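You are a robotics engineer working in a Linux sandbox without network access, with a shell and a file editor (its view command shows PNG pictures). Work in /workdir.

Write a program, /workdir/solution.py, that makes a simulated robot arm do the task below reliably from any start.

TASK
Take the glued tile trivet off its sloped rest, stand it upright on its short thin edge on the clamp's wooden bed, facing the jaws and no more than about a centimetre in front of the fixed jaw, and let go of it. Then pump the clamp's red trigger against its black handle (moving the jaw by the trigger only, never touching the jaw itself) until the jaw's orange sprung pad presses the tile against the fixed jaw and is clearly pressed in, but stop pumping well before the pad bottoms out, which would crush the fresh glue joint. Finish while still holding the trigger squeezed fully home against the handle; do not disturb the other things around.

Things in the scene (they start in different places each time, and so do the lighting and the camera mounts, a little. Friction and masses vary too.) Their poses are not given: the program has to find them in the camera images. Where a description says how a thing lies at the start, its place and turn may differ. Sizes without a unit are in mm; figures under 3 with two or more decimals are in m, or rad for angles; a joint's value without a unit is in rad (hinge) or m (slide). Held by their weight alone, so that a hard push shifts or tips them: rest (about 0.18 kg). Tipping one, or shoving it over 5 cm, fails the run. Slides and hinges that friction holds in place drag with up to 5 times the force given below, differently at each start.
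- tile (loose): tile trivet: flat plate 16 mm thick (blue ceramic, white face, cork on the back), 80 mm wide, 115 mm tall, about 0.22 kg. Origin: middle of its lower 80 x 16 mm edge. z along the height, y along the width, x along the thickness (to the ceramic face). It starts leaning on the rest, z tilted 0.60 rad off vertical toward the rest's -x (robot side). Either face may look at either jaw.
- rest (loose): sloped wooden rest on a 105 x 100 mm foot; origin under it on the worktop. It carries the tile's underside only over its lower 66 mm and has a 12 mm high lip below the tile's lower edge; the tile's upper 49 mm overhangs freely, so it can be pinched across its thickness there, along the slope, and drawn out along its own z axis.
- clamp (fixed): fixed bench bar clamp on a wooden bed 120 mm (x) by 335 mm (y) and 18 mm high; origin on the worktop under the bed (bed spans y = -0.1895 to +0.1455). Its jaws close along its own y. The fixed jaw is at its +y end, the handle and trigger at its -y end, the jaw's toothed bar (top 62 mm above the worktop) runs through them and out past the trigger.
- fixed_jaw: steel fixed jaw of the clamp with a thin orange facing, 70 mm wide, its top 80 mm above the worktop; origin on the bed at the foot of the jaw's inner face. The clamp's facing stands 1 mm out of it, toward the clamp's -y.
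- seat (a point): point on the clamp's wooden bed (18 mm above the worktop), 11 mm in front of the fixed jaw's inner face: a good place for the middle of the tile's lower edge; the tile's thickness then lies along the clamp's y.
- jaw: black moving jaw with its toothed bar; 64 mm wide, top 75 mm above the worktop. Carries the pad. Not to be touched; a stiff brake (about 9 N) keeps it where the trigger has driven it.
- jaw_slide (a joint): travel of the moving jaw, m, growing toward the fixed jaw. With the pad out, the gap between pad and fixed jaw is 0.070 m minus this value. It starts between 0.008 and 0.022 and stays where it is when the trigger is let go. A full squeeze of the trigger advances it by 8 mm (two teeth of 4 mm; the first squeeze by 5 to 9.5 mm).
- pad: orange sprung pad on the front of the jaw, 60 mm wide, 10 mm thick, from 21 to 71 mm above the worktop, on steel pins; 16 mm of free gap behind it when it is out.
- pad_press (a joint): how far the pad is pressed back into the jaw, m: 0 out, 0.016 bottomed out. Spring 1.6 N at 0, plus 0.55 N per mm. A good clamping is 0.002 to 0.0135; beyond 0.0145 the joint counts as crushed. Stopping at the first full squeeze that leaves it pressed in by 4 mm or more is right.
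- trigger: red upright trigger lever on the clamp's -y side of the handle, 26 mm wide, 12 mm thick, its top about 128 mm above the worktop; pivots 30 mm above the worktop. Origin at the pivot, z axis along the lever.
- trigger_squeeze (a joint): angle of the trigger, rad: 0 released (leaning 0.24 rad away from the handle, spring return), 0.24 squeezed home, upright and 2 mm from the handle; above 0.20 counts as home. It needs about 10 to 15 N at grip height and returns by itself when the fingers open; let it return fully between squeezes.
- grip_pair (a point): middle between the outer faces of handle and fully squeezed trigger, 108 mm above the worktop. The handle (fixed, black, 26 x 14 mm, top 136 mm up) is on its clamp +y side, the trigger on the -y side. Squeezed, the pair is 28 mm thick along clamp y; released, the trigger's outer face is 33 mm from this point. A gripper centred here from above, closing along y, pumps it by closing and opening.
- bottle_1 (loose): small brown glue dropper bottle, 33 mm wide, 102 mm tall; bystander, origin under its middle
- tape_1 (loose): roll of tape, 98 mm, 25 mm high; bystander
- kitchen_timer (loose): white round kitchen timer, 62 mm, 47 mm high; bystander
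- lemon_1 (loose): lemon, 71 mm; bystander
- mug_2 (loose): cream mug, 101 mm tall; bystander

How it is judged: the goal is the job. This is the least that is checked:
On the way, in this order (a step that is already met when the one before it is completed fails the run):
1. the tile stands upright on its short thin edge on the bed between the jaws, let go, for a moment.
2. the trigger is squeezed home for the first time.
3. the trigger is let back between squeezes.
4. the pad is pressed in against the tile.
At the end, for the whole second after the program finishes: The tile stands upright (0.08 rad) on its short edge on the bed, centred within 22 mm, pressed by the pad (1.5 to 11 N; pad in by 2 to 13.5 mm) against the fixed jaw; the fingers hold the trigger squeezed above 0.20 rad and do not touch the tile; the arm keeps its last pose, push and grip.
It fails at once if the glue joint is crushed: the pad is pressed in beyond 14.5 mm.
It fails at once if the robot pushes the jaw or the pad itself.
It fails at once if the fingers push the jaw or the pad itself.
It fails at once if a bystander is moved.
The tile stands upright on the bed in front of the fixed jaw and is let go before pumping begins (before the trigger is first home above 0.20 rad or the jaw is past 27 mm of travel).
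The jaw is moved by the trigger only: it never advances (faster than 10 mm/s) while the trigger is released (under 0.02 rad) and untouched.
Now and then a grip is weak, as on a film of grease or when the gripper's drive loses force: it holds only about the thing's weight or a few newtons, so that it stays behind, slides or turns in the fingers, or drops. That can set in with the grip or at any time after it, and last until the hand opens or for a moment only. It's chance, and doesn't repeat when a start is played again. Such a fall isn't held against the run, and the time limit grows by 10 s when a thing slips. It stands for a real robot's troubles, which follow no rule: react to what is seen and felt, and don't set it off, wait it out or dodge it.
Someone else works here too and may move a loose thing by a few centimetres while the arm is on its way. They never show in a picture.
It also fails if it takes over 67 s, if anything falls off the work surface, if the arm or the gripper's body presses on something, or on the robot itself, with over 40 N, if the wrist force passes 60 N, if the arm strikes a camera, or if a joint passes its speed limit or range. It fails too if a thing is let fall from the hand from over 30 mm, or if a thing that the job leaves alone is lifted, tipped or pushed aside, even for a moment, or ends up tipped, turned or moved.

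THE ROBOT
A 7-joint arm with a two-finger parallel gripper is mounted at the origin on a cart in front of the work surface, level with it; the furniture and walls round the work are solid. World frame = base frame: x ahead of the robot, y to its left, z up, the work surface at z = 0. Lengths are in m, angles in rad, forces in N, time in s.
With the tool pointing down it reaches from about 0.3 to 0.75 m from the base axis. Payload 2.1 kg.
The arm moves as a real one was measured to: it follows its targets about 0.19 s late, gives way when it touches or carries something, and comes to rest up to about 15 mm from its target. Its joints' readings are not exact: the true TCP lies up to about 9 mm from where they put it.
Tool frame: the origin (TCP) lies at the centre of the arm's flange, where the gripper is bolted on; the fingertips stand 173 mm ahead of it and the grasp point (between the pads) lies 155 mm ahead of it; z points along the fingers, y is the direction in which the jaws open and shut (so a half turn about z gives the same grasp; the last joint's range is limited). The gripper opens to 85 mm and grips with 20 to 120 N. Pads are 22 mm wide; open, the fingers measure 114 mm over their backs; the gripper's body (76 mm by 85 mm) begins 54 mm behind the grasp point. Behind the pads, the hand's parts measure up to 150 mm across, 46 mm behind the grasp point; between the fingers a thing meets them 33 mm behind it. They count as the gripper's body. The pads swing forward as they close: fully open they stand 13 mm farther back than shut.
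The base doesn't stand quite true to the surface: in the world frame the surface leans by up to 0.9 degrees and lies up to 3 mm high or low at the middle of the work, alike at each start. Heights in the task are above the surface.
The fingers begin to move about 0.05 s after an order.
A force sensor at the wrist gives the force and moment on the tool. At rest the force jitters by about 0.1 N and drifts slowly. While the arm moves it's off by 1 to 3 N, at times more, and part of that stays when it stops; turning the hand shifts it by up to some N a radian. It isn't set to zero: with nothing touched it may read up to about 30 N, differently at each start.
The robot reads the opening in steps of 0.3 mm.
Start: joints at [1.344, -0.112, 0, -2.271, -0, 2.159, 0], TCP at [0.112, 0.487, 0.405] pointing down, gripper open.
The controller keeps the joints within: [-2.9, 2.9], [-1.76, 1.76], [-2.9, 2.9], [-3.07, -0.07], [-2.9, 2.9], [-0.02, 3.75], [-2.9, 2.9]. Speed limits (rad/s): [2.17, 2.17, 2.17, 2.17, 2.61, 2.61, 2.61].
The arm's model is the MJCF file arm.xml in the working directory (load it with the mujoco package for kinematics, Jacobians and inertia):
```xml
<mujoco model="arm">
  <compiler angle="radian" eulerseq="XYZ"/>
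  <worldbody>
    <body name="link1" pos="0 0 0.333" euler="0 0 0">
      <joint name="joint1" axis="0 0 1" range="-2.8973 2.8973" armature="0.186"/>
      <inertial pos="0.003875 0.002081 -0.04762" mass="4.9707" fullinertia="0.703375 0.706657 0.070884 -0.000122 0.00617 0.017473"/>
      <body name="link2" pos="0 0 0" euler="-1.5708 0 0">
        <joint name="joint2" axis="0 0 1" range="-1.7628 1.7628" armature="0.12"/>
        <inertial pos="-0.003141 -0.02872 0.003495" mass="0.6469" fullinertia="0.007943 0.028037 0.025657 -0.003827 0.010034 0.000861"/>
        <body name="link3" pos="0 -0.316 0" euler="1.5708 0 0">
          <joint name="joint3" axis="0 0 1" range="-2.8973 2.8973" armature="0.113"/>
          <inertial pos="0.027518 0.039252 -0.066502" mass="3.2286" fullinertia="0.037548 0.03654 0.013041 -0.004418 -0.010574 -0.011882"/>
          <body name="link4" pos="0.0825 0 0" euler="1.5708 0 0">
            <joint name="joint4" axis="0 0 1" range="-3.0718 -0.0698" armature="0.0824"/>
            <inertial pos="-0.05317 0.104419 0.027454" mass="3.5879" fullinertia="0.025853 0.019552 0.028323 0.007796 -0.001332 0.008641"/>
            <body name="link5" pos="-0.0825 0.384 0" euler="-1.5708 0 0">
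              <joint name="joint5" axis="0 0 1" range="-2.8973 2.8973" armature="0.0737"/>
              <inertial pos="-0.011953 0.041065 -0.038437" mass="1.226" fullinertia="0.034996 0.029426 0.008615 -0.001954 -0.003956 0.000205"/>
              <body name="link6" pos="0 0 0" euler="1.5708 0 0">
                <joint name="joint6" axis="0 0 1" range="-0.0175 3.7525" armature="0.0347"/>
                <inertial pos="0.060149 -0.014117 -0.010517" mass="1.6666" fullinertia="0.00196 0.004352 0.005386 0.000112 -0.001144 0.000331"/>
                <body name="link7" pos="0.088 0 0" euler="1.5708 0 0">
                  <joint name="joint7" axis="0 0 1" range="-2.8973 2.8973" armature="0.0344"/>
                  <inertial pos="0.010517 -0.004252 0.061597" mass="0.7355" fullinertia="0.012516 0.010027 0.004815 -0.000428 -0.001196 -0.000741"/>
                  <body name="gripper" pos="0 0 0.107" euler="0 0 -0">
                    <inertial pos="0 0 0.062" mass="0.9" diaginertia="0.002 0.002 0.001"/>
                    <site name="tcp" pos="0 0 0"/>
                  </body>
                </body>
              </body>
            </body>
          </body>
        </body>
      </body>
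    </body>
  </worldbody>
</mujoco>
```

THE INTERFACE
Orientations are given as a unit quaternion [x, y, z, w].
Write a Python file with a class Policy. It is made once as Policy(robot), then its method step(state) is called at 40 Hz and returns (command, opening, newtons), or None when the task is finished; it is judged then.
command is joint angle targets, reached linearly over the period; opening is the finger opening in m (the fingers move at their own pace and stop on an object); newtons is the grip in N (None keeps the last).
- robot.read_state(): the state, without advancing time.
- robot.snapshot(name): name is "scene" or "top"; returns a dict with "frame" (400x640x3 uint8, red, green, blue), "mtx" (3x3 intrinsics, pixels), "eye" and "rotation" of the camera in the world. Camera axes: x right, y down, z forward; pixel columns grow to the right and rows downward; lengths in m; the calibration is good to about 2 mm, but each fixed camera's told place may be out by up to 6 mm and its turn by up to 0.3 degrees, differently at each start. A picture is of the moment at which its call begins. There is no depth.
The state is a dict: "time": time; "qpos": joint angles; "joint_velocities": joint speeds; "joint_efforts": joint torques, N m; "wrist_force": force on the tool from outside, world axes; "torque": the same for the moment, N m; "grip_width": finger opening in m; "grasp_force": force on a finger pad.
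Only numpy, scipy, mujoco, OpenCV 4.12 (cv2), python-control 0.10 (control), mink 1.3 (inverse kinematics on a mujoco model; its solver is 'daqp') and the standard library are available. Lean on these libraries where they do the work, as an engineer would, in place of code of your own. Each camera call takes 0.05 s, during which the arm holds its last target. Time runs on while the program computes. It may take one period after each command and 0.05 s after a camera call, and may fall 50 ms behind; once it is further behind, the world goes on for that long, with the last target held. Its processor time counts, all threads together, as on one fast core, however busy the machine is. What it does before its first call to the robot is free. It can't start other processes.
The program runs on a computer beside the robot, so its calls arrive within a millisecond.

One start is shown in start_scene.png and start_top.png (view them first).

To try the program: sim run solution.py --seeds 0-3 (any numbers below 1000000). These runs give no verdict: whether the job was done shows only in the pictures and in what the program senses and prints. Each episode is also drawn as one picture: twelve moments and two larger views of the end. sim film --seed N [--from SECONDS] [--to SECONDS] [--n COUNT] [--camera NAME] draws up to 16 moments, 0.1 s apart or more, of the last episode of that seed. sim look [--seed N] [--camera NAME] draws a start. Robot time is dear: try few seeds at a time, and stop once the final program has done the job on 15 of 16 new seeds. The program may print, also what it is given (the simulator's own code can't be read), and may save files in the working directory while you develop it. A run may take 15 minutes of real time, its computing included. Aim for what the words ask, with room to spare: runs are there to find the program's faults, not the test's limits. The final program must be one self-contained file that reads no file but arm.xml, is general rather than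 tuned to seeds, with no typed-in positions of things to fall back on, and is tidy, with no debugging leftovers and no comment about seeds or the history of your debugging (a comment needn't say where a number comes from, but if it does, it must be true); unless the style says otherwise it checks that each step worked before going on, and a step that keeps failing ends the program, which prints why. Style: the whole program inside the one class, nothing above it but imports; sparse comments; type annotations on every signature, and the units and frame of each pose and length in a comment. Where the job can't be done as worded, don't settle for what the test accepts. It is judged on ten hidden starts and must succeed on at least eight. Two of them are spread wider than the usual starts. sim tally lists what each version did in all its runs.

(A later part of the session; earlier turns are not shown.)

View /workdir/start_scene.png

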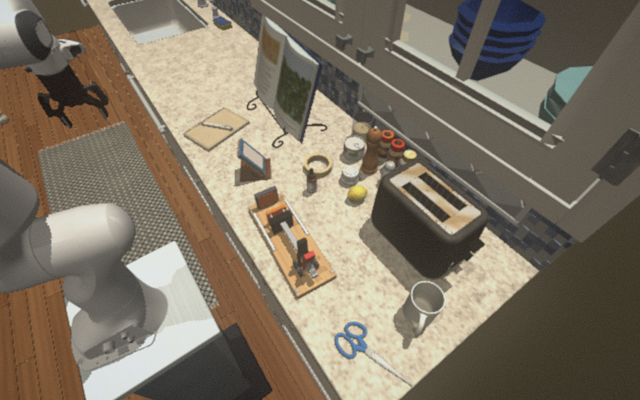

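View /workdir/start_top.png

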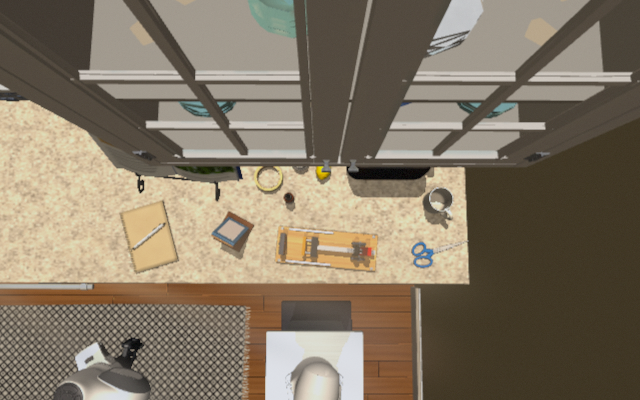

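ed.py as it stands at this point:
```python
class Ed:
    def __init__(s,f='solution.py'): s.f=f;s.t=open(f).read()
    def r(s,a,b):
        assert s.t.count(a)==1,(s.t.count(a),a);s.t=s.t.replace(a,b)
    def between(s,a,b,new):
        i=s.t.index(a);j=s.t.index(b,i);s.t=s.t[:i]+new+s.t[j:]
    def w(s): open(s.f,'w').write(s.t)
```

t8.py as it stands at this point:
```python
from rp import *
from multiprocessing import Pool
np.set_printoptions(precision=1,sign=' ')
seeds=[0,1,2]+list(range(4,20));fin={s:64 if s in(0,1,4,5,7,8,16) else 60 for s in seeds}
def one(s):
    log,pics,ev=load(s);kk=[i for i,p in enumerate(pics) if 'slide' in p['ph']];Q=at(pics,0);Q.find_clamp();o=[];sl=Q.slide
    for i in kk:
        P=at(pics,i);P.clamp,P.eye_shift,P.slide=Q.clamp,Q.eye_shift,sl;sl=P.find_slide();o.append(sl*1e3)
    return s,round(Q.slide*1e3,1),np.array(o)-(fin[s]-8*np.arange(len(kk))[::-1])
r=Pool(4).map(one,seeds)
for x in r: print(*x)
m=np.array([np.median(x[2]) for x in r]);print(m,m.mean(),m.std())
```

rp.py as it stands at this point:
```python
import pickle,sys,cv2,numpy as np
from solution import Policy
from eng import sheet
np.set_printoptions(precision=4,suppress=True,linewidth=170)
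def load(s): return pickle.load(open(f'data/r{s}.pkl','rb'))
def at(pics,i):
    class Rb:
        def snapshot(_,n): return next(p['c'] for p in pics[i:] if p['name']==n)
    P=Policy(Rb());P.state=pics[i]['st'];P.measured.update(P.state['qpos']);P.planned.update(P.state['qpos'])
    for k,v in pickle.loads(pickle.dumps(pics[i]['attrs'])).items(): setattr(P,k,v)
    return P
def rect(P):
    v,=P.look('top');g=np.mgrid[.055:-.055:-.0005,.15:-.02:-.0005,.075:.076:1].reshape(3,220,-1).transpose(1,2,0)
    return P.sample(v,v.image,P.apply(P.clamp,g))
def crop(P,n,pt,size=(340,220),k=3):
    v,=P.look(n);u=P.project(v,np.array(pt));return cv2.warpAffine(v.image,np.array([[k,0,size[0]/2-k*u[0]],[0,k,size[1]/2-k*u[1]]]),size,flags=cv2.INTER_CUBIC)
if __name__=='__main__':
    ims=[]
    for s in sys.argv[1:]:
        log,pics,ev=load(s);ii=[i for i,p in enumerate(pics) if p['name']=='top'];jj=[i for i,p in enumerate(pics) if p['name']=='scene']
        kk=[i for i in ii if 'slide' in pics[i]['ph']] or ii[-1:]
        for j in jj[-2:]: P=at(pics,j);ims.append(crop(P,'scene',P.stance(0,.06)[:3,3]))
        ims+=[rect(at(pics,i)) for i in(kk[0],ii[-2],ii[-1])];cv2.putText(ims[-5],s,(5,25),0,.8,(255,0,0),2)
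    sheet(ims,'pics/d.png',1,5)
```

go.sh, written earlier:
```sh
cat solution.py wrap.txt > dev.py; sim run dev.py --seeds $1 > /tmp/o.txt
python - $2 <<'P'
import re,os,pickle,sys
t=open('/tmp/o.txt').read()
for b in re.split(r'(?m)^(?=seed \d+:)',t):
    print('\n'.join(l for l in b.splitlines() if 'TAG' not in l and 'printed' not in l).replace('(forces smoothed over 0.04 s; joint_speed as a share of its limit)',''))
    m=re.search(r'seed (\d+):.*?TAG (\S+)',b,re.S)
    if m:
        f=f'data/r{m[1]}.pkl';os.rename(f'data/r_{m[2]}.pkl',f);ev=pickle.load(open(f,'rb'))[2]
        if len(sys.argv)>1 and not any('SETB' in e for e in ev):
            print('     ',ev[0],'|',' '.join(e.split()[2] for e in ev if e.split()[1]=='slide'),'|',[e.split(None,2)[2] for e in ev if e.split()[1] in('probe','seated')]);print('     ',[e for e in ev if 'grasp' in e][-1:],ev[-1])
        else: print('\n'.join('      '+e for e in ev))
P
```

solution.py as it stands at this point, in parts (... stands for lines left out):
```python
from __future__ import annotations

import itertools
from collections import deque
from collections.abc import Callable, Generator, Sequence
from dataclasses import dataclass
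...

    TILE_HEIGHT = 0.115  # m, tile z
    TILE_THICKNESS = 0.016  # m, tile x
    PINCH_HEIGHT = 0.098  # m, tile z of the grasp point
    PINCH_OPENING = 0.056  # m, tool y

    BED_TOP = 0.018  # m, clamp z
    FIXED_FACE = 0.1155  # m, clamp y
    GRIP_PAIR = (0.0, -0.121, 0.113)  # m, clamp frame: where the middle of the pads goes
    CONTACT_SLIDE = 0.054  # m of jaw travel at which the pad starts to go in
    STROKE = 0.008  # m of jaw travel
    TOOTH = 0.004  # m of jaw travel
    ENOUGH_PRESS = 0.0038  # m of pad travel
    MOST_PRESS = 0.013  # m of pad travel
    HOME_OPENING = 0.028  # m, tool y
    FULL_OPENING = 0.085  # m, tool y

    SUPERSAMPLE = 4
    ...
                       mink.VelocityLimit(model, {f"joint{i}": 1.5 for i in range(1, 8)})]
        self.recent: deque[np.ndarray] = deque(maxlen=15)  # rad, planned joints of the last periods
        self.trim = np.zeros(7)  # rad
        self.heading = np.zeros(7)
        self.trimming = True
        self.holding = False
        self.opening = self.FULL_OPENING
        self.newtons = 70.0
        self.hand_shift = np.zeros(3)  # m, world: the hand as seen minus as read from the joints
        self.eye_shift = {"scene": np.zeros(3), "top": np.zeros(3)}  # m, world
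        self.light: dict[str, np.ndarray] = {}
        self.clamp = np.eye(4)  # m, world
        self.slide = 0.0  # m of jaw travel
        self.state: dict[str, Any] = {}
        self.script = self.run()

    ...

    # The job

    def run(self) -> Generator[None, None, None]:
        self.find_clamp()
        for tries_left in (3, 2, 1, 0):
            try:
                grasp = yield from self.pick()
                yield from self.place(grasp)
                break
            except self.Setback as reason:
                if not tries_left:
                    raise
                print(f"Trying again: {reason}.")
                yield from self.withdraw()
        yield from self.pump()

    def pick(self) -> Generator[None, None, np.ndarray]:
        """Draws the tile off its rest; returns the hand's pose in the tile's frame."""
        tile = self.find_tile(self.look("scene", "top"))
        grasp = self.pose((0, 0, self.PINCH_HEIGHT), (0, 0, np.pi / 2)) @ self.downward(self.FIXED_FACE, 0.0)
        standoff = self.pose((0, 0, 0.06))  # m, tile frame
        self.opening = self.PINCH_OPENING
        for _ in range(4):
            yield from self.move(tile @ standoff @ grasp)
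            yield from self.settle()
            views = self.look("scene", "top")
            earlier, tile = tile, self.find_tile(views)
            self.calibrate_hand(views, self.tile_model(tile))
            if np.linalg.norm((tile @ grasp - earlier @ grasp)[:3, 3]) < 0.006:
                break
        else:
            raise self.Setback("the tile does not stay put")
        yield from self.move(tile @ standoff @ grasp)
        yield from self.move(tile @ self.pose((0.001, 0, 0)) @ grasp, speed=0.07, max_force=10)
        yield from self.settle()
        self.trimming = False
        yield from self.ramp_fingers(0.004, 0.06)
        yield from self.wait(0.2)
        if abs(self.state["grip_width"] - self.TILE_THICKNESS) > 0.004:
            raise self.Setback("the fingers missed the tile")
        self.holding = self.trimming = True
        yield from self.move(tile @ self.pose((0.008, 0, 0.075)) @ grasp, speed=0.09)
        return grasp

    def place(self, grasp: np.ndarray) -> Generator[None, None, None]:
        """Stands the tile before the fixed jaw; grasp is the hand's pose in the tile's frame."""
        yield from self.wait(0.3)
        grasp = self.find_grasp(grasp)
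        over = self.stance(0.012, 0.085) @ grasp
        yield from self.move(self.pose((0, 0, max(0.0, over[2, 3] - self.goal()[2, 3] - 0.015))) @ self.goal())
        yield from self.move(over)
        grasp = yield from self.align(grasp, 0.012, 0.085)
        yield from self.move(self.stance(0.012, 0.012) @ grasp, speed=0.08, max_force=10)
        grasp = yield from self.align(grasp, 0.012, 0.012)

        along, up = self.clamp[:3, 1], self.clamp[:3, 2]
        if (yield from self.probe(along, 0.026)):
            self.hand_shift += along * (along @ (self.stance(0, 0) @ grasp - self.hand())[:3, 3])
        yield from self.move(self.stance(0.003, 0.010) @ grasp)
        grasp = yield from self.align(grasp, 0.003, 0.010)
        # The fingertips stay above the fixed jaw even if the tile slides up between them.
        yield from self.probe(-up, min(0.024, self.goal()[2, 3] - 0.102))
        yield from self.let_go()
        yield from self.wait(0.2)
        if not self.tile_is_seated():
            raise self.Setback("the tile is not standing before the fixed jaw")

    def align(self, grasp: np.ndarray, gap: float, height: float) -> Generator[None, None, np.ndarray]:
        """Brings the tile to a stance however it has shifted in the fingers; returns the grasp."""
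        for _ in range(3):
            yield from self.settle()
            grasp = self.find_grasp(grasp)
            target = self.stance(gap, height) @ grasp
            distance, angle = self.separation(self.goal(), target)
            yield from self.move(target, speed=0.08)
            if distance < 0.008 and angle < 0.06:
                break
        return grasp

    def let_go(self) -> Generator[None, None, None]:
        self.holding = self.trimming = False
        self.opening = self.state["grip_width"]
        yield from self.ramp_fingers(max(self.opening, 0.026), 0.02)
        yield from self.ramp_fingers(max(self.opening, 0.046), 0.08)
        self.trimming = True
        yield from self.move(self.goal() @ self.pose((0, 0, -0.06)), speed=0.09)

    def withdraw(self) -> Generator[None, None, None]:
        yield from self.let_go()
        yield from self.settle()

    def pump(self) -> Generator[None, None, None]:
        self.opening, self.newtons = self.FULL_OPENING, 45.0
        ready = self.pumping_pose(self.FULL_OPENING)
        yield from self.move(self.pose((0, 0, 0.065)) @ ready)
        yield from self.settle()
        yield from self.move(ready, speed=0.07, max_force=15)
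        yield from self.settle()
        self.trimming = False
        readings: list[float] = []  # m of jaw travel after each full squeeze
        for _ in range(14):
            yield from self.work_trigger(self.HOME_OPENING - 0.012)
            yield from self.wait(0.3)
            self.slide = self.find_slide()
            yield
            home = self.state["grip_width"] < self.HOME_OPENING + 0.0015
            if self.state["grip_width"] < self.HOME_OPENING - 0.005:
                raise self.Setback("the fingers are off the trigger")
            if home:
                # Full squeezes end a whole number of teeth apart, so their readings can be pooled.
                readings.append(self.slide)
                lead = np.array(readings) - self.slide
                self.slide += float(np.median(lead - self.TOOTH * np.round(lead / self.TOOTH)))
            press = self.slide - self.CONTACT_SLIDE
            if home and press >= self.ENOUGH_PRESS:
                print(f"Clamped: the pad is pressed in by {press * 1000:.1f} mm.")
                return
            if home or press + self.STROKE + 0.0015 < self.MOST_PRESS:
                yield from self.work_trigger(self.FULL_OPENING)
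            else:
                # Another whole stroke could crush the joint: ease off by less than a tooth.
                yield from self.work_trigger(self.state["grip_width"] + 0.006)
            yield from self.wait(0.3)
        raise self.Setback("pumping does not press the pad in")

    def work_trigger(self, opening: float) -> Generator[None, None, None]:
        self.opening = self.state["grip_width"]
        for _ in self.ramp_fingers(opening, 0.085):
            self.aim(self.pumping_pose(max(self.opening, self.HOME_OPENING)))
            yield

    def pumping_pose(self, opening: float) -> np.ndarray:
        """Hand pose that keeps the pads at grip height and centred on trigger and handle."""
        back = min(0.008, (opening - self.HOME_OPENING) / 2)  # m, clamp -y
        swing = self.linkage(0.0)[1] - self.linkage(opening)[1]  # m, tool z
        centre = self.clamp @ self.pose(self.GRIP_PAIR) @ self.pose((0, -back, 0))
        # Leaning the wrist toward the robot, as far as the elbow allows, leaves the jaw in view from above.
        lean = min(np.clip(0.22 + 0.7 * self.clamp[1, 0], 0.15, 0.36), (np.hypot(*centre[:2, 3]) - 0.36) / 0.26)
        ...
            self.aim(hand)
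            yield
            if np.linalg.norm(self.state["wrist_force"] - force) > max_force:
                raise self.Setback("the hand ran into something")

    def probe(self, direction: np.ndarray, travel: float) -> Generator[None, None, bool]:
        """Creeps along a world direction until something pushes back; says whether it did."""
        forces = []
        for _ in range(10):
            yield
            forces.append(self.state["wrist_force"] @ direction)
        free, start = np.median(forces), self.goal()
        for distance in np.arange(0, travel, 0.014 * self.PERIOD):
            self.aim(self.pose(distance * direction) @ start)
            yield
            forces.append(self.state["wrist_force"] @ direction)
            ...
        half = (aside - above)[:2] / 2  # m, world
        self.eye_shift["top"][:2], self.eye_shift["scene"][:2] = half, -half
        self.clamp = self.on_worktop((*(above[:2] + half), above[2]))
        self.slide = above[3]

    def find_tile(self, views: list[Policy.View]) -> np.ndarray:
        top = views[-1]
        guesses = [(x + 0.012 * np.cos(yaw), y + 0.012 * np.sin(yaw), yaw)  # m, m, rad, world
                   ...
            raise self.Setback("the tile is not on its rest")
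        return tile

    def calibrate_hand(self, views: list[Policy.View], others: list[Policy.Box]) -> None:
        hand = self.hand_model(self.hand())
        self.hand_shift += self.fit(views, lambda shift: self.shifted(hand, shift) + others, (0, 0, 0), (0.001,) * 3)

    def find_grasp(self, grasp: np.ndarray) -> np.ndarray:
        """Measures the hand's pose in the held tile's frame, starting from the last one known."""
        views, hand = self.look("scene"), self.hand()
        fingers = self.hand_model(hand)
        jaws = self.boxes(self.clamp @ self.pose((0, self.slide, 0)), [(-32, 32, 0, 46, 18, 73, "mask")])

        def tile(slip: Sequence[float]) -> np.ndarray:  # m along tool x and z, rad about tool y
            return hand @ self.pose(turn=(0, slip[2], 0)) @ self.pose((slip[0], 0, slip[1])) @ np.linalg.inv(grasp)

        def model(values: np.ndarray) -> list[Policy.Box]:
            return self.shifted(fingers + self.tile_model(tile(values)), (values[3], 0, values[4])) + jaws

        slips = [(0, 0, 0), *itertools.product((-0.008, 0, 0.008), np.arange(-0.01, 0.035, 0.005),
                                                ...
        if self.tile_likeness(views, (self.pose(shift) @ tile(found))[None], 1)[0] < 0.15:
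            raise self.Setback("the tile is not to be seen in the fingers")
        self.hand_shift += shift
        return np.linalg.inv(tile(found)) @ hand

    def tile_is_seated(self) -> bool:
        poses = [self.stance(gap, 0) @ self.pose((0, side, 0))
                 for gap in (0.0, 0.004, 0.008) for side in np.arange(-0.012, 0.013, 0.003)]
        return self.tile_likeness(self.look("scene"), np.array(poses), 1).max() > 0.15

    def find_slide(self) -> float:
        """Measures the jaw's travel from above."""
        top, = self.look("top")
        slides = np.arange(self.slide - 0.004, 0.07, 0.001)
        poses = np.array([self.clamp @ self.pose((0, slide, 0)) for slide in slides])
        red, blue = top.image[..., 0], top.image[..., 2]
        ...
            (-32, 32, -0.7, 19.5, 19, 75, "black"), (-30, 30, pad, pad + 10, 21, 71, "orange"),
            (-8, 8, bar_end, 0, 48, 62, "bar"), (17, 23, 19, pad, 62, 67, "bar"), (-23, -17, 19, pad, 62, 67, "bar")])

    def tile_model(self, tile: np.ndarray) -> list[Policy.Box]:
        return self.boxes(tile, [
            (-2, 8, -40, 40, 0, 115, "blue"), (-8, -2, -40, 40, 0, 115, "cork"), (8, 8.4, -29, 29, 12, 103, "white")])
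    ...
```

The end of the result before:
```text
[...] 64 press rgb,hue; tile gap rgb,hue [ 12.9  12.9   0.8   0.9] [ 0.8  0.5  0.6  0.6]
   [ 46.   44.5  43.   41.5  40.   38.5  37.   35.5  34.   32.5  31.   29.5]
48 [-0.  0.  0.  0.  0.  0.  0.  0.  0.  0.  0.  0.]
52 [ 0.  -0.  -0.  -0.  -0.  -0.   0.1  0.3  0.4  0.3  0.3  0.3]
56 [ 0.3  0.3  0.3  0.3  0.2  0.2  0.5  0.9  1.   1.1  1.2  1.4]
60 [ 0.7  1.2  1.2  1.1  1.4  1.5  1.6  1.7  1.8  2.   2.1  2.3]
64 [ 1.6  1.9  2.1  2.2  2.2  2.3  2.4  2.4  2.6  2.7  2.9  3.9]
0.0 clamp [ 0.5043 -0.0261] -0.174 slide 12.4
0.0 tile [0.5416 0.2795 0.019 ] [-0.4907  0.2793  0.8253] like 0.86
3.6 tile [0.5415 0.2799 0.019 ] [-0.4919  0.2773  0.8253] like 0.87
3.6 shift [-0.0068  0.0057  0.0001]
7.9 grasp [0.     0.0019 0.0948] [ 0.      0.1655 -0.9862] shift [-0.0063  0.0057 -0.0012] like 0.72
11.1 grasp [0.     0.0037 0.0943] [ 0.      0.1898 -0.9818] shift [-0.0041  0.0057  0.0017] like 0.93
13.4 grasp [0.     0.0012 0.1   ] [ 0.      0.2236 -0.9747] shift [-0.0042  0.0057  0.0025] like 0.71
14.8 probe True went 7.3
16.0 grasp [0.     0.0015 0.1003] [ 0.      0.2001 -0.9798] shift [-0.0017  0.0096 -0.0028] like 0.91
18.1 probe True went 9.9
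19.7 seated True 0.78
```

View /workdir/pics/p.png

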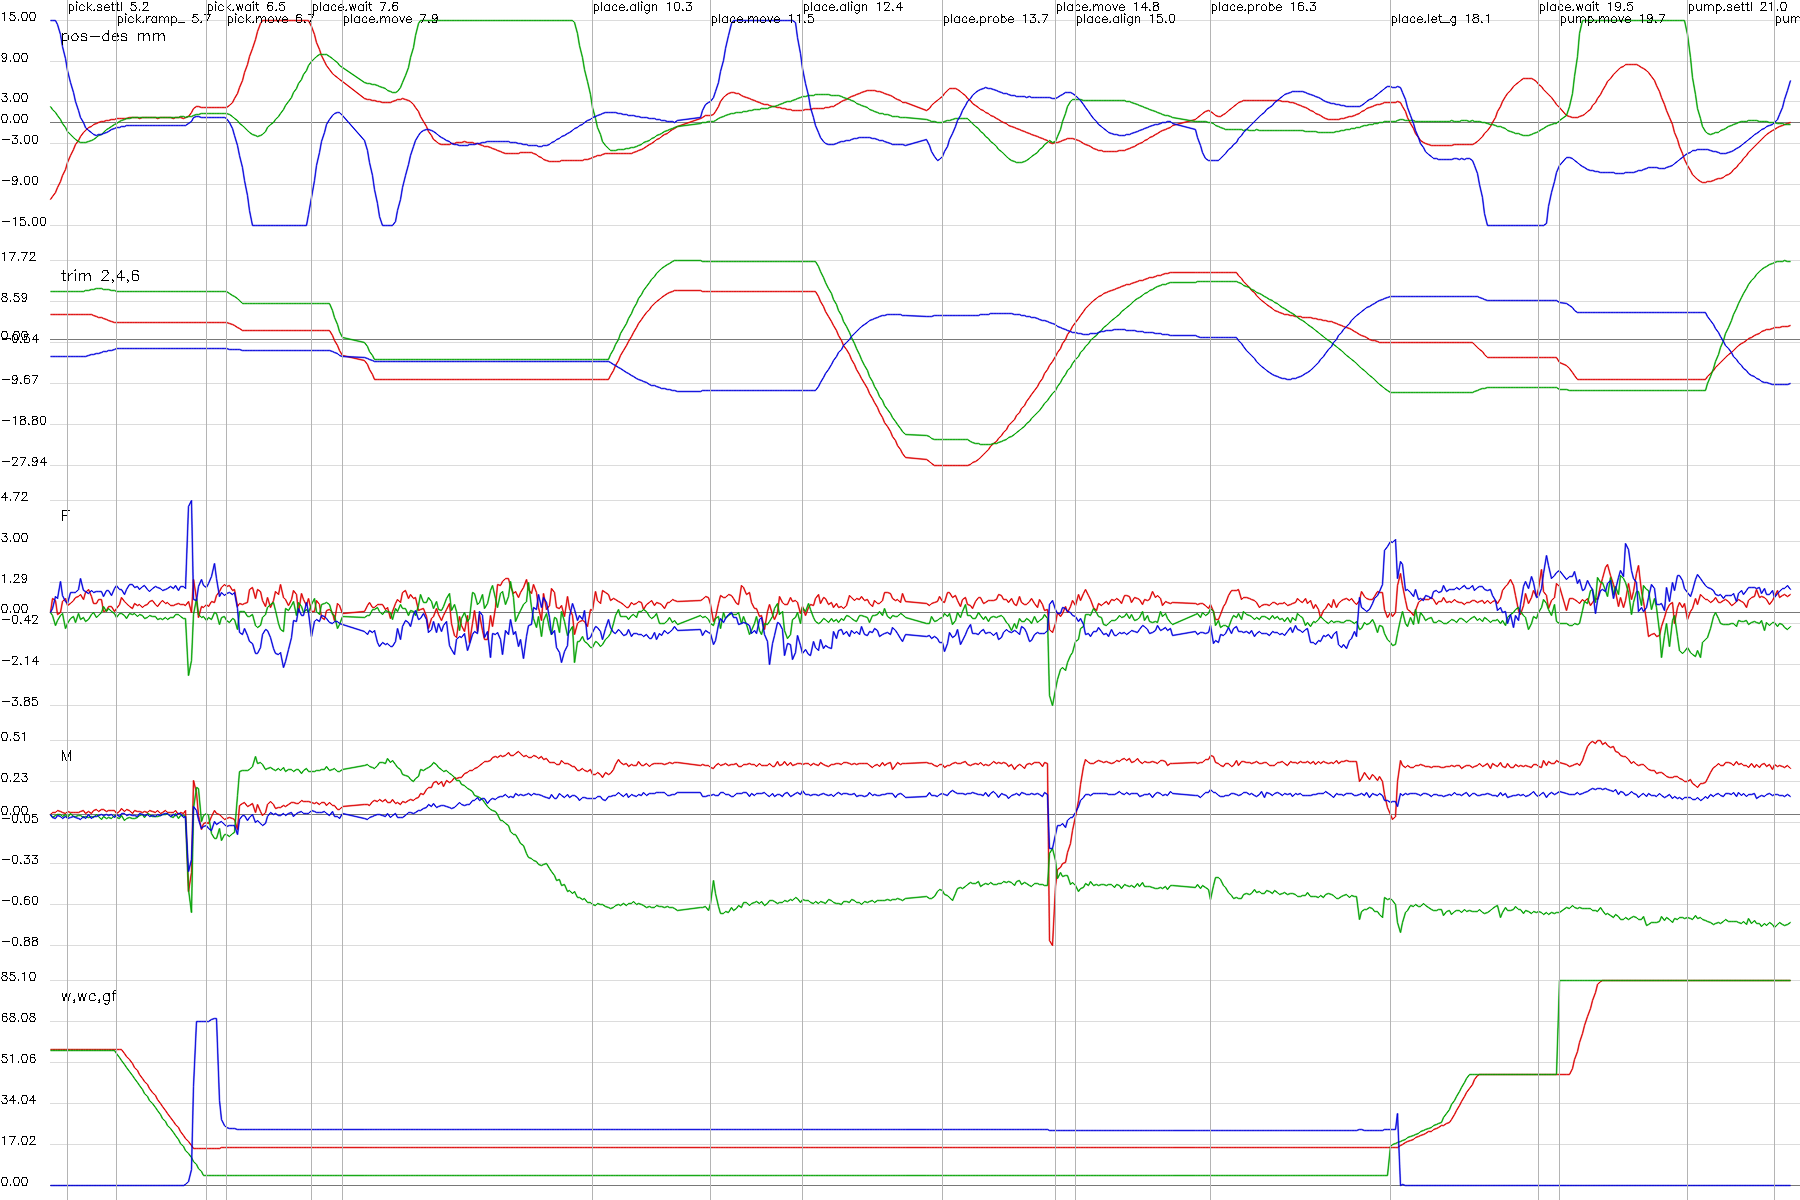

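```bash
cd /workdir; python - <<'E'
from ed import Ed
e=Ed()
e.between("    PINCH_HEIGHT =","    HOME_OPENING",'''    PINCH_HEIGHT = 0.098  # m, tile z of the grasp point
    CARRY_HEIGHT = 0.095  # m, tile's lower edge above the bed

    BED_TOP = 0.018  # m, clamp z
    FIXED_FACE = 0.1145  # m, clamp y of the fixed jaw's facing
    GRIP_PAIR = (0.0, -0.121, 0.114)  # m, clamp frame: where the middle of the finger pads goes
    CONTACT_SLIDE = 0.053  # m of jaw travel, clamp y, at which the pad starts to go in
    LONGEST_STROKE = 0.0095  # m of jaw travel, clamp y
    TOOTH = 0.004  # m of jaw travel, clamp y
    LEVERAGE = 0.41  # jaw travel per finger travel
    ENOUGH_PRESS = 0.0028  # m of pad travel, clamp y: the wanted 4 mm less an allowance for measuring
    MOST_PRESS = 0.013  # m of pad travel, clamp y
''')
e.r("        self.slide = 0.0  # m of jaw travel\n","        self.grasp = np.eye(4)  # m, the hand in the tile's frame\n        self.lookout = np.eye(4)  # m, world: a hand pose that leaves the work in view\n        self.slide = 0.0  # m of jaw travel, clamp y\n")
e.r("        self.opening = self.FULL_OPENING\n        self.newtons = 70.0","        self.opening = self.FULL_OPENING  # m, tool y\n        self.newtons = 70.0")
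e.r("        self.heading = np.zeros(7)\n","        self.heading = np.zeros(7)  # each joint's latest direction of travel, -1 to 1\n")
e.between("    def run(self)","    def let_go",'''    def run(self) -> Generator[None, None, None]:
        self.lookout = self.hand()
        for attempt in range(4):
            try:
                if not self.clamp_found:
                    self.find_clamp()
                if not self.holding:
                    yield from self.pick(astray=attempt > 0)
                yield from self.place()
                break
            except self.Setback as reason:
                if attempt == 3:
                    raise
                print(f"Trying again: {reason}.")
            yield from self.withdraw()
        yield from self.pump()

    def pick(self, astray: bool) -> Generator[None, None, None]:
        """Pinches the tile's top and draws it out along its length; if astray it may be off its rest."""
        tile = self.find_tile(self.look("scene", "top"), astray)
        standoff = self.pose((0, 0, 0.06))  # m, tile frame
        for _ in range(4):
            self.choose_grasp(tile)
            yield from self.travel(tile @ standoff @ self.grasp)
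            yield from self.settle()
            views = self.look("scene", "top")[:1 if self.in_clamp(tile) else 2]
            if not self.tile_is_at(views, tile):
                yield from self.travel(self.lookout if self.in_clamp(tile) else self.goal())
                tile = self.find_tile(self.look("scene", "top"), astray)
                continue
            if not self.in_clamp(tile):
                self.calibrate_hand(views, self.tile_model(tile))
                self.lookout = self.pose((0, 0.03, 0.04)) @ self.goal()
            yield from self.move(tile @ standoff @ self.grasp)
            yield from self.move(tile @ self.pose((0.001, 0, 0)) @ self.grasp, speed=0.07, max_force=8)
            yield from self.settle()
            if self.tile_is_at(self.look("scene", "top")[:len(views)], tile):
                break
            yield from self.move(tile @ standoff @ self.grasp, speed=0.09)
        else:
            raise self.Setback("the tile does not stay put")
        self.trimming = False
        yield from self.ramp_fingers(0.004, 0.06)
        yield from self.wait(0.2)
        if abs(self.state["grip_width"] - self.TILE_THICKNESS) > 0.004:
            raise self.Setback("the fingers missed the tile")
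        self.holding = self.trimming = True
        drawn_out = self.pose((0 if self.in_clamp(tile) else 0.005, 0, 0.07))  # m, tile frame
        yield from self.move(tile @ drawn_out @ self.grasp, speed=0.09)

    def choose_grasp(self, tile: np.ndarray) -> None:
        """Sets grasp and opening; between the jaws both are kept small so that no finger meets them."""
        if tile[2, 2] < (0.72 if self.in_clamp(tile) else 0.55):
            raise self.Setback("the tile lies too flat to be pinched")
        height, self.opening = (self.PINCH_HEIGHT + 0.01, 0.036) if self.in_clamp(tile) else (self.PINCH_HEIGHT, 0.056)
        self.grasp = self.pose((0, 0, height), (0, 0, np.pi / 2)) @ self.downward(self.FIXED_FACE, 0.0)

    def place(self) -> Generator[None, None, None]:
        """Lowers the tile between the jaws, feels for the fixed jaw and the bed, and lets go."""
        yield from self.travel(self.stance(0.012, self.CARRY_HEIGHT) @ self.grasp)
        yield from self.align(0.012, self.CARRY_HEIGHT)
        yield from self.move(self.stance(0.012, 0.014) @ self.grasp, speed=0.08, max_force=10)
        yield from self.align(0.012, 0.014)

        along, up = self.clamp[:3, 1], self.clamp[:3, 2]
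        if not (yield from self.probe(along, 0.028)):
            raise self.Setback("the tile did not meet the fixed jaw")
        self.hand_shift += along * (along @ (self.stance(0, 0) @ self.grasp - self.hand())[:3, 3])
        yield from self.move(self.stance(0.003, 0.012) @ self.grasp)
        yield from self.align(0.003, 0.012)
        # The fingertips stay above the fixed jaw even if the tile slides up between them.
        yield from self.probe(-up, min(0.028, self.goal()[2, 3] - 0.102))
        yield from self.let_go()
        yield from self.wait(0.2)
        if self.tile_likeness(self.look("scene"), self.good_stances(), 1).max() < 0.15:
            raise self.Setback("the tile is not standing before the fixed jaw")

    def align(self, gap: float, height: float) -> Generator[None, None, None]:
        """Brings the tile to a stance however it has shifted in the fingers."""
        for _ in range(3):
            yield from self.settle()
            self.find_grasp()
            target = self.stance(gap, height) @ self.grasp
            distance, angle = self.separation(self.goal(), target)
            yield from self.move(target, speed=0.08)
            if distance < 0.008 and angle < 0.07:
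                return

''')
e.between("    def withdraw(self)","    def work_trigger",'''    def withdraw(self) -> Generator[None, None, None]:
        """Gets clear after a setback, keeping hold of the tile if it is still in the fingers."""
        if self.holding and self.state["grip_width"] > self.TILE_THICKNESS / 2:
            rise = self.BED_TOP + self.CARRY_HEIGHT + self.grasp[2, 3] - self.hand()[2, 3]  # m, world z
            with contextlib.suppress(self.Setback):
                yield from self.move(self.pose((0, 0, max(rise, 0.0))) @ self.hand(), speed=0.09)
        else:
            yield from self.let_go()
            yield from self.travel(self.lookout)
            yield from self.wait(0.3)

    def pump(self) -> Generator[None, None, None]:
        self.opening, self.newtons = self.FULL_OPENING, 45.0
        ready = self.pumping_pose(self.FULL_OPENING)
        yield from self.travel(self.pose((0, 0, 0.07)) @ ready)
        yield from self.settle()
        yield from self.move(ready, speed=0.07, max_force=15)
        yield from self.settle()
        self.trimming = False
        readings: list[float] = []  # m of jaw travel, clamp y, after each full squeeze
        for _ in range(12):
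            yield from self.work_trigger(self.HOME_OPENING - 0.012)
            yield from self.wait(0.3)
            self.slide = self.find_slide()
            yield
            spare = self.state["grip_width"] - self.HOME_OPENING  # m, tool y
            if spare < -0.005:
                raise self.Setback("the fingers are off the trigger")
            home = spare < 0.0015
            if home:
                # Full squeezes end a whole number of teeth apart, so their readings can be pooled.
                readings.append(self.slide)
                lead = np.array(readings) - self.slide
                self.slide += float(np.median(lead - self.TOOTH * np.round(lead / self.TOOTH)))
            press = self.slide - self.CONTACT_SLIDE
            if home and press >= self.ENOUGH_PRESS:
                print(f"Clamped: the pad is pressed in by {press * 1000:.1f} mm.")
                return
            if press + self.LONGEST_STROKE < self.MOST_PRESS:
                yield from self.work_trigger(self.FULL_OPENING)
            elif press + self.LEVERAGE * (spare + 0.005) < self.MOST_PRESS:
                # The last squeeze stalled part way: ease off too little to gain a whole stroke.
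                yield from self.work_trigger(self.state["grip_width"] + 0.005)
            else:
                raise self.Setback("the trigger slipped back and another squeeze would crush the joint")
            yield from self.wait(0.3)
        raise self.Setback("pumping does not press the pad in")

''')
e.r("    # Motion\n",'''    def good_stances(self) -> np.ndarray:
        return np.array([self.stance(gap, 0) @ self.pose((0, side, 0))  # m, clamp y and tile y
                         for gap in (-0.002, 0.001, 0.004, 0.007) for side in np.arange(-0.012, 0.013, 0.003)])

    def in_clamp(self, tile: np.ndarray) -> bool:
        x, y, _ = self.apply(np.linalg.inv(self.clamp), tile[:3, 3])  # m, clamp frame
        return bool(abs(x) < 0.06 and 0 < y < self.FIXED_FACE + 0.005)

    # Motion
''')
e.r('''                raise self.Setback("the hand ran into something")
''','''                raise self.Setback("the hand ran into something")
        if self.separation(self.goal(), target)[0] > 0.01:
            raise self.Setback("the place is out of reach")

    def travel(self, target: np.ndarray) -> Generator[None, None, None]:
        """Crosses to a hand pose, first rising to its height."""
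        rise = target[2, 3] - self.goal()[2, 3]  # m, world z
        if rise > 0.01:
            yield from self.move(self.pose((0, 0, rise)) @ self.goal())
        yield from self.move(target)
''')
e.r("        self.holding = False\n","        self.holding = False\n        self.clamp_found = False\n")
e.r("        self.slide = above[3]\n","        self.slide, self.clamp_found = above[3], True\n")
e.between("    def find_tile(","    def calibrate_hand",'''    def find_tile(self, views: list[Policy.View], astray: bool) -> np.ndarray:
        """The tile's pose on its rest or, if astray, also askew there or dropped between the jaws."""
        top = views[-1]
        rests = [(x + 0.012 * np.cos(yaw), y + 0.012 * np.sin(yaw), yaw)  # m, m, rad, world
                 for x, y, _ in self.blobs(top, self.blueness(top) > 0.5, 30, 0.085)
                 for yaw in np.arange(-np.pi, np.pi, 0.08)]
        if not rests:
            raise self.Setback("the tile is not in sight")
        likeness = self.tile_likeness(views, np.array([self.on_rest(rest) for rest in rests]), 2)
        hand = self.hand_model(self.hand(), "mask")
        tile = self.on_rest(self.fit(views, lambda rest: self.rest_model(rest) + hand,
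                                     rests[likeness.argmax()], (0.001, 0.001, 0.02)))
        if astray:
            nearby = np.array([self.pose((x, y, z), (0, tilt, 0))  # m, tile frame
                               for x in np.arange(-0.018, 0.019, 0.006) for y in np.arange(-0.024, 0.025, 0.008)
                               for z in (0, 0.012) for tilt in np.arange(-0.6, 0.75, 0.1)])
            poses = np.concatenate([tile @ nearby, self.stance(0.018, 0) @ nearby])
            tile = self.refine_tile(views, poses[self.tile_likeness(views, poses, 1).argmax()])
        if self.tile_likeness(views, tile[None], 1)[0] < 0.25:
            raise self.Setback("the tile is neither on its rest nor on end between the jaws")
        return tile

    def refine_tile(self, views: list[Policy.View], tile: np.ndarray) -> np.ndarray:
        hidden = self.hand_model(self.hand(), "mask") + self.jaw_mask()
        middle = np.array([0, 0, self.TILE_HEIGHT / 2])  # m, tile frame

        def moved(values: np.ndarray) -> np.ndarray:
            return tile @ self.pose(middle + values[:3], values[3:]) @ self.pose(-middle)

        return moved(self.fit(views, lambda values: self.tile_model(moved(values)) + hidden, np.zeros(6),
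                              (0.001,) * 3 + (0.02,) * 3, (1.5, 1, 1, 0.5, 0.5, 0.5)))

    def tile_is_at(self, views: list[Policy.View], tile: np.ndarray) -> bool:
        """Whether the tile matches this pose about as well as any other place near it."""
        steps = np.arange(-0.06, 0.061, 0.004)  # m, world x and y
        poses = np.array([tile] + [self.pose((x, y, 0)) @ tile for x in steps for y in steps])
        likeness = self.tile_likeness(views, poses, 1)
        return bool(likeness[0] > max(0.12, 0.7 * likeness.max()))

''')
e.between("    def find_grasp(","        def tile(slip",'''    def find_grasp(self) -> None:
        """Measures how the tile sits in the fingers."""
        views, hand = self.look("scene"), self.hand()
        fingers, jaw, held = self.hand_model(hand), self.jaw_mask(), np.linalg.inv(self.grasp)

''')
e.r("slip[1])) @ np.linalg.inv(grasp)","slip[1])) @ held");e.r("values[4])) + jaws","values[4])) + jaw")
e.between("        return np.linalg.inv(tile(found)) @ hand","        slides = np.arange",'''        self.grasp = np.linalg.inv(tile(found)) @ hand

    def find_slide(self) -> float:
        """Measures the jaw's travel from above, having checked that the tile still stands."""
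        top, = self.look("top")
        top_edge = [(0.003, y, self.TILE_HEIGHT) for y in np.arange(-0.03, 0.031, 0.005)]  # m, tile frame
        if self.sample(top, self.blueness(top), self.apply(self.good_stances(), top_edge)).mean(axis=1).max() < 0.3:
            raise self.Setback("the tile no longer stands before the fixed jaw")
''')
e.r("    def tile_model(",'''    def jaw_mask(self) -> list[Policy.Box]:
        return self.boxes(self.clamp @ self.pose((0, self.slide, 0)), [(-32, 32, 0, 46, 18, 73, "mask")])

    def tile_model(''')
e.r("import itertools\n","import contextlib\nimport itertools\n")
e.w()
e=Ed('wrap.txt')
e.r("'clamp','slide')","'clamp','slide','grasp')")
e.r("def find_tile(s,v):\n        T=super().find_tile(v)","def find_tile(s,*v):\n        T=super().find_tile(*v)")
e.r("def find_grasp(s,g):\n        g=super().find_grasp(g)","def find_grasp(s):\n        super().find_grasp();g=s.grasp")
e.r("s.lk=round(float(o.max()),2)","s.l0=round(float(o[0]),2);s.lk=round(float(o.max()),2)")
e.between("    def tile_is_seated","    def find_slide","""    def tile_is_at(s,*a):
        o=super().tile_is_at(*a);s.say('at',o,s.l0,s.lk);return o
    def pump(s):
        s.say('seated',s.lk);return super().pump()
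""");e.w()
E
sed -i "s/in('probe','seated')/in('probe','seated','at')/; s/cat solution.py wrap.txt >/cat solution.py wrap.txt \$INJ >/" go.sh
export OMP_NUM_THREADS=1; python t8.py
cat > k.py <<'E'
from rp import *
import itertools
def go(P,T):
    for _ in P.move(T): Q.append(P.planned.q);W.append(P.planned.get_transform_frame_to_world('link7','body').as_matrix()@[0,0,-.08,1])
rows=[]
for rx,ry,yaw,cx,cyaw in itertools.product((.41,.57),(.12,.4),(-1.3,0),(.39,.53),(-.3,.3)):
    P=Policy(None);P.planned.update(np.array([1.344,-.112,0,-2.271,0,2.159,0]));P.state=dict(wrist_force=np.zeros(3),grip_width=.016);Q=[];W=[]
    P.clamp=P.on_worktop((cx,min(ry-.27,.04),cyaw));t=P.on_rest((rx,ry,yaw));P.choose_grasp(t);g=P.grasp;e=''
    try:
        for T in(t@P.pose((0,0,.06))@g,t@g,t@P.pose((0,0,.07))@g,P.stance(.012,.095)@g,P.stance(0,0)@g,P.stance(0,.06)@g,P.pose((0,0,.07))@P.pumping_pose(.085),P.pumping_pose(.085)): go(P,T)
    except P.Setback as x: e=x
    Q=np.array(Q);print(rx,ry,yaw,cx,cyaw,'q4 %.2f q5 %.2f q6 %.2f v %.2f wristx %.3f'%(Q[:,3].min(),abs(Q[:,4]).max(),Q[:,5].max(),abs(np.diff(Q,axis=0)).max()*40,np.array(W)[:,0].max()),e)
E
python k.py
```

```text
0 9.5 [ 1.4  1.5  1.5  1.   0.7 -0.6 -0.6]
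1 11.7 [ 1.7  1.6  1.4  1.   1.1 -0.4 -0.6]
2 13.4 [ 1.6  2.   1.8  2.2  0.8  0.7]
4 19.8 [ 0.9  0.7  0.8  1.2 -0.4 -1.4]
5 9.9 [ 1.2  1.   0.8  0.7  0.8 -0.4 -1.5]
6 15.1 [ 1.8  1.8  1.8  1.7  0.6 -0.5]
7 10.6 [ 1.3  1.2  1.3  1.4  1.7 -0.8 -0.2]
8 9.8 [ 1.7  1.4  1.8  1.6  2.2 -0.2 -0. ]
9 16.4 [ 1.3  1.1  1.   1.   0.1 -1.1]
10 15.5 [ 1.5  1.4  1.4  1.5  0.9 -0.1]
11 16.1 [ 1.3  1.3  1.3  1.1  0.3 -0.2]
12 8.9 [ 1.6  1.6  1.5  1.6  1.3  0.7  0.1]
13 8.6 [ 1.8  1.8  1.8  1.7  1.8  1.1  0. ]
14 16.5 [ 1.3  1.5  1.5  1.6  0.6 -0.6]
15 15.4 [ 1.8  1.7  1.7  1.9  0.8  0.1]
16 9.6 [ 1.7  1.6  1.6  1.2  1.2 -0.5 -0.3]
17 16.8 [ 1.8  1.7  2.   1.7  0.9 -0.2]
18 15.4 [ 1.   0.7  0.6  0.6 -0.  -1.5]
19 13.3 [ 1.7  1.6  1.8  1.4  1.1  0.2]
[ 1.   1.1  1.7  0.7  0.8  1.7  1.3  1.6  1.   1.4  1.2  1.5  1.8  1.4  1.7  1.2  1.7  0.6  1.5] 1.325547689157776 0.34672157936509734
0.41 0.12 -1.3 0.39 -0.3 q4 -2.69 q5 0.74 q6 2.80 v 1.06 wristx 0.421 
0.41 0.12 -1.3 0.39 0.3 q4 -2.84 q5 0.77 q6 2.74 v 1.50 wristx 0.362 
0.41 0.12 -1.3 0.53 -0.3 q4 -2.66 q5 1.17 q6 2.89 v 1.19 wristx 0.465 
0.41 0.12 -1.3 0.53 0.3 q4 -2.59 q5 0.85 q6 2.69 v 1.50 wristx 0.474 
0.41 0.12 0 0.39 -0.3 q4 -3.01 q5 2.27 q6 3.13 v 1.50 wristx 0.421 
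0.41 0.12 0 0.39 0.3 q4 -3.01 q5 2.27 q6 3.13 v 1.50 wristx 0.362 
0.41 0.12 0 0.53 -0.3 q4 -3.01 q5 1.57 q6 3.59 v 1.50 wristx 0.190 the place is out of reach
0.41 0.12 0 0.53 0.3 q4 -3.01 q5 2.63 q6 3.26 v 1.50 wristx 0.474 
0.41 0.4 -1.3 0.39 -0.3 q4 -2.85 q5 0.46 q6 2.65 v 1.05 wristx 0.421 
0.41 0.4 -1.3 0.39 0.3 q4 -2.81 q5 0.64 q6 2.93 v 1.20 wristx 0.362 
0.41 0.4 -1.3 0.53 -0.3 q4 -2.52 q5 0.75 q6 2.77 v 1.05 wristx 0.465 
0.41 0.4 -1.3 0.53 0.3 q4 -2.43 q5 0.63 q6 2.89 v 1.10 wristx 0.474 
0.41 0.4 0 0.39 -0.3 q4 -2.85 q5 1.30 q6 2.68 v 1.37 wristx 0.421 
0.41 0.4 0 0.39 0.3 q4 -2.81 q5 1.30 q6 2.93 v 1.37 wristx 0.362 
0.41 0.4 0 0.53 -0.3 q4 -2.62 q5 1.44 q6 2.99 v 1.50 wristx 0.168 the place is out of reach
0.41 0.4 0 0.53 0.3 q4 -2.58 q5 1.46 q6 2.89 v 1.50 wristx 0.474 
0.57 0.12 -1.3 0.39 -0.3 q4 -2.69 q5 0.74 q6 2.80 v 0.83 wristx 0.512 
0.57 0.12 -1.3 0.39 0.3 q4 -2.84 q5 0.77 q6 2.74 v 1.27 wristx 0.512 
0.57 0.12 -1.3 0.53 -0.3 q4 -2.47 q5 1.14 q6 2.89 v 1.31 wristx 0.465 
0.57 0.12 -1.3 0.53 0.3 q4 -2.46 q5 0.83 q6 2.69 v 1.50 wristx 0.483 
0.57 0.12 0 0.39 -0.3 q4 -2.76 q5 2.00 q6 3.09 v 1.38 wristx 0.421 
0.57 0.12 0 0.39 0.3 q4 -2.84 q5 2.00 q6 3.09 v 1.50 wristx 0.362 
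0.57 0.12 0 0.53 -0.3 q4 -2.88 q5 0.58 q6 3.37 v 1.50 wristx 0.318 the place is out of reach
0.57 0.12 0 0.53 0.3 q4 -2.79 q5 2.48 q6 3.21 v 1.50 wristx 0.474 
0.57 0.4 -1.3 0.39 -0.3 q4 -2.85 q5 0.51 q6 2.65 v 1.50 wristx 0.512 
0.57 0.4 -1.3 0.39 0.3 q4 -2.81 q5 0.65 q6 2.93 v 1.50 wristx 0.512 
0.57 0.4 -1.3 0.53 -0.3 q4 -2.52 q5 0.77 q6 2.77 v 0.92 wristx 0.465 
0.57 0.4 -1.3 0.53 0.3 q4 -2.43 q5 0.63 q6 2.89 v 1.37 wristx 0.483 
0.57 0.4 0 0.39 -0.3 q4 -2.85 q5 1.18 q6 2.76 v 0.84 wristx 0.421 
0.57 0.4 0 0.39 0.3 q4 -2.81 q5 1.18 q6 2.93 v 1.19 wristx 0.362 
0.57 0.4 0 0.53 -0.3 q4 -2.52 q5 1.80 q6 3.14 v 1.50 wristx 0.465 
0.57 0.4 0 0.53 0.3 q4 -2.43 q5 1.28 q6 2.89 v 1.07 wristx 0.474
```

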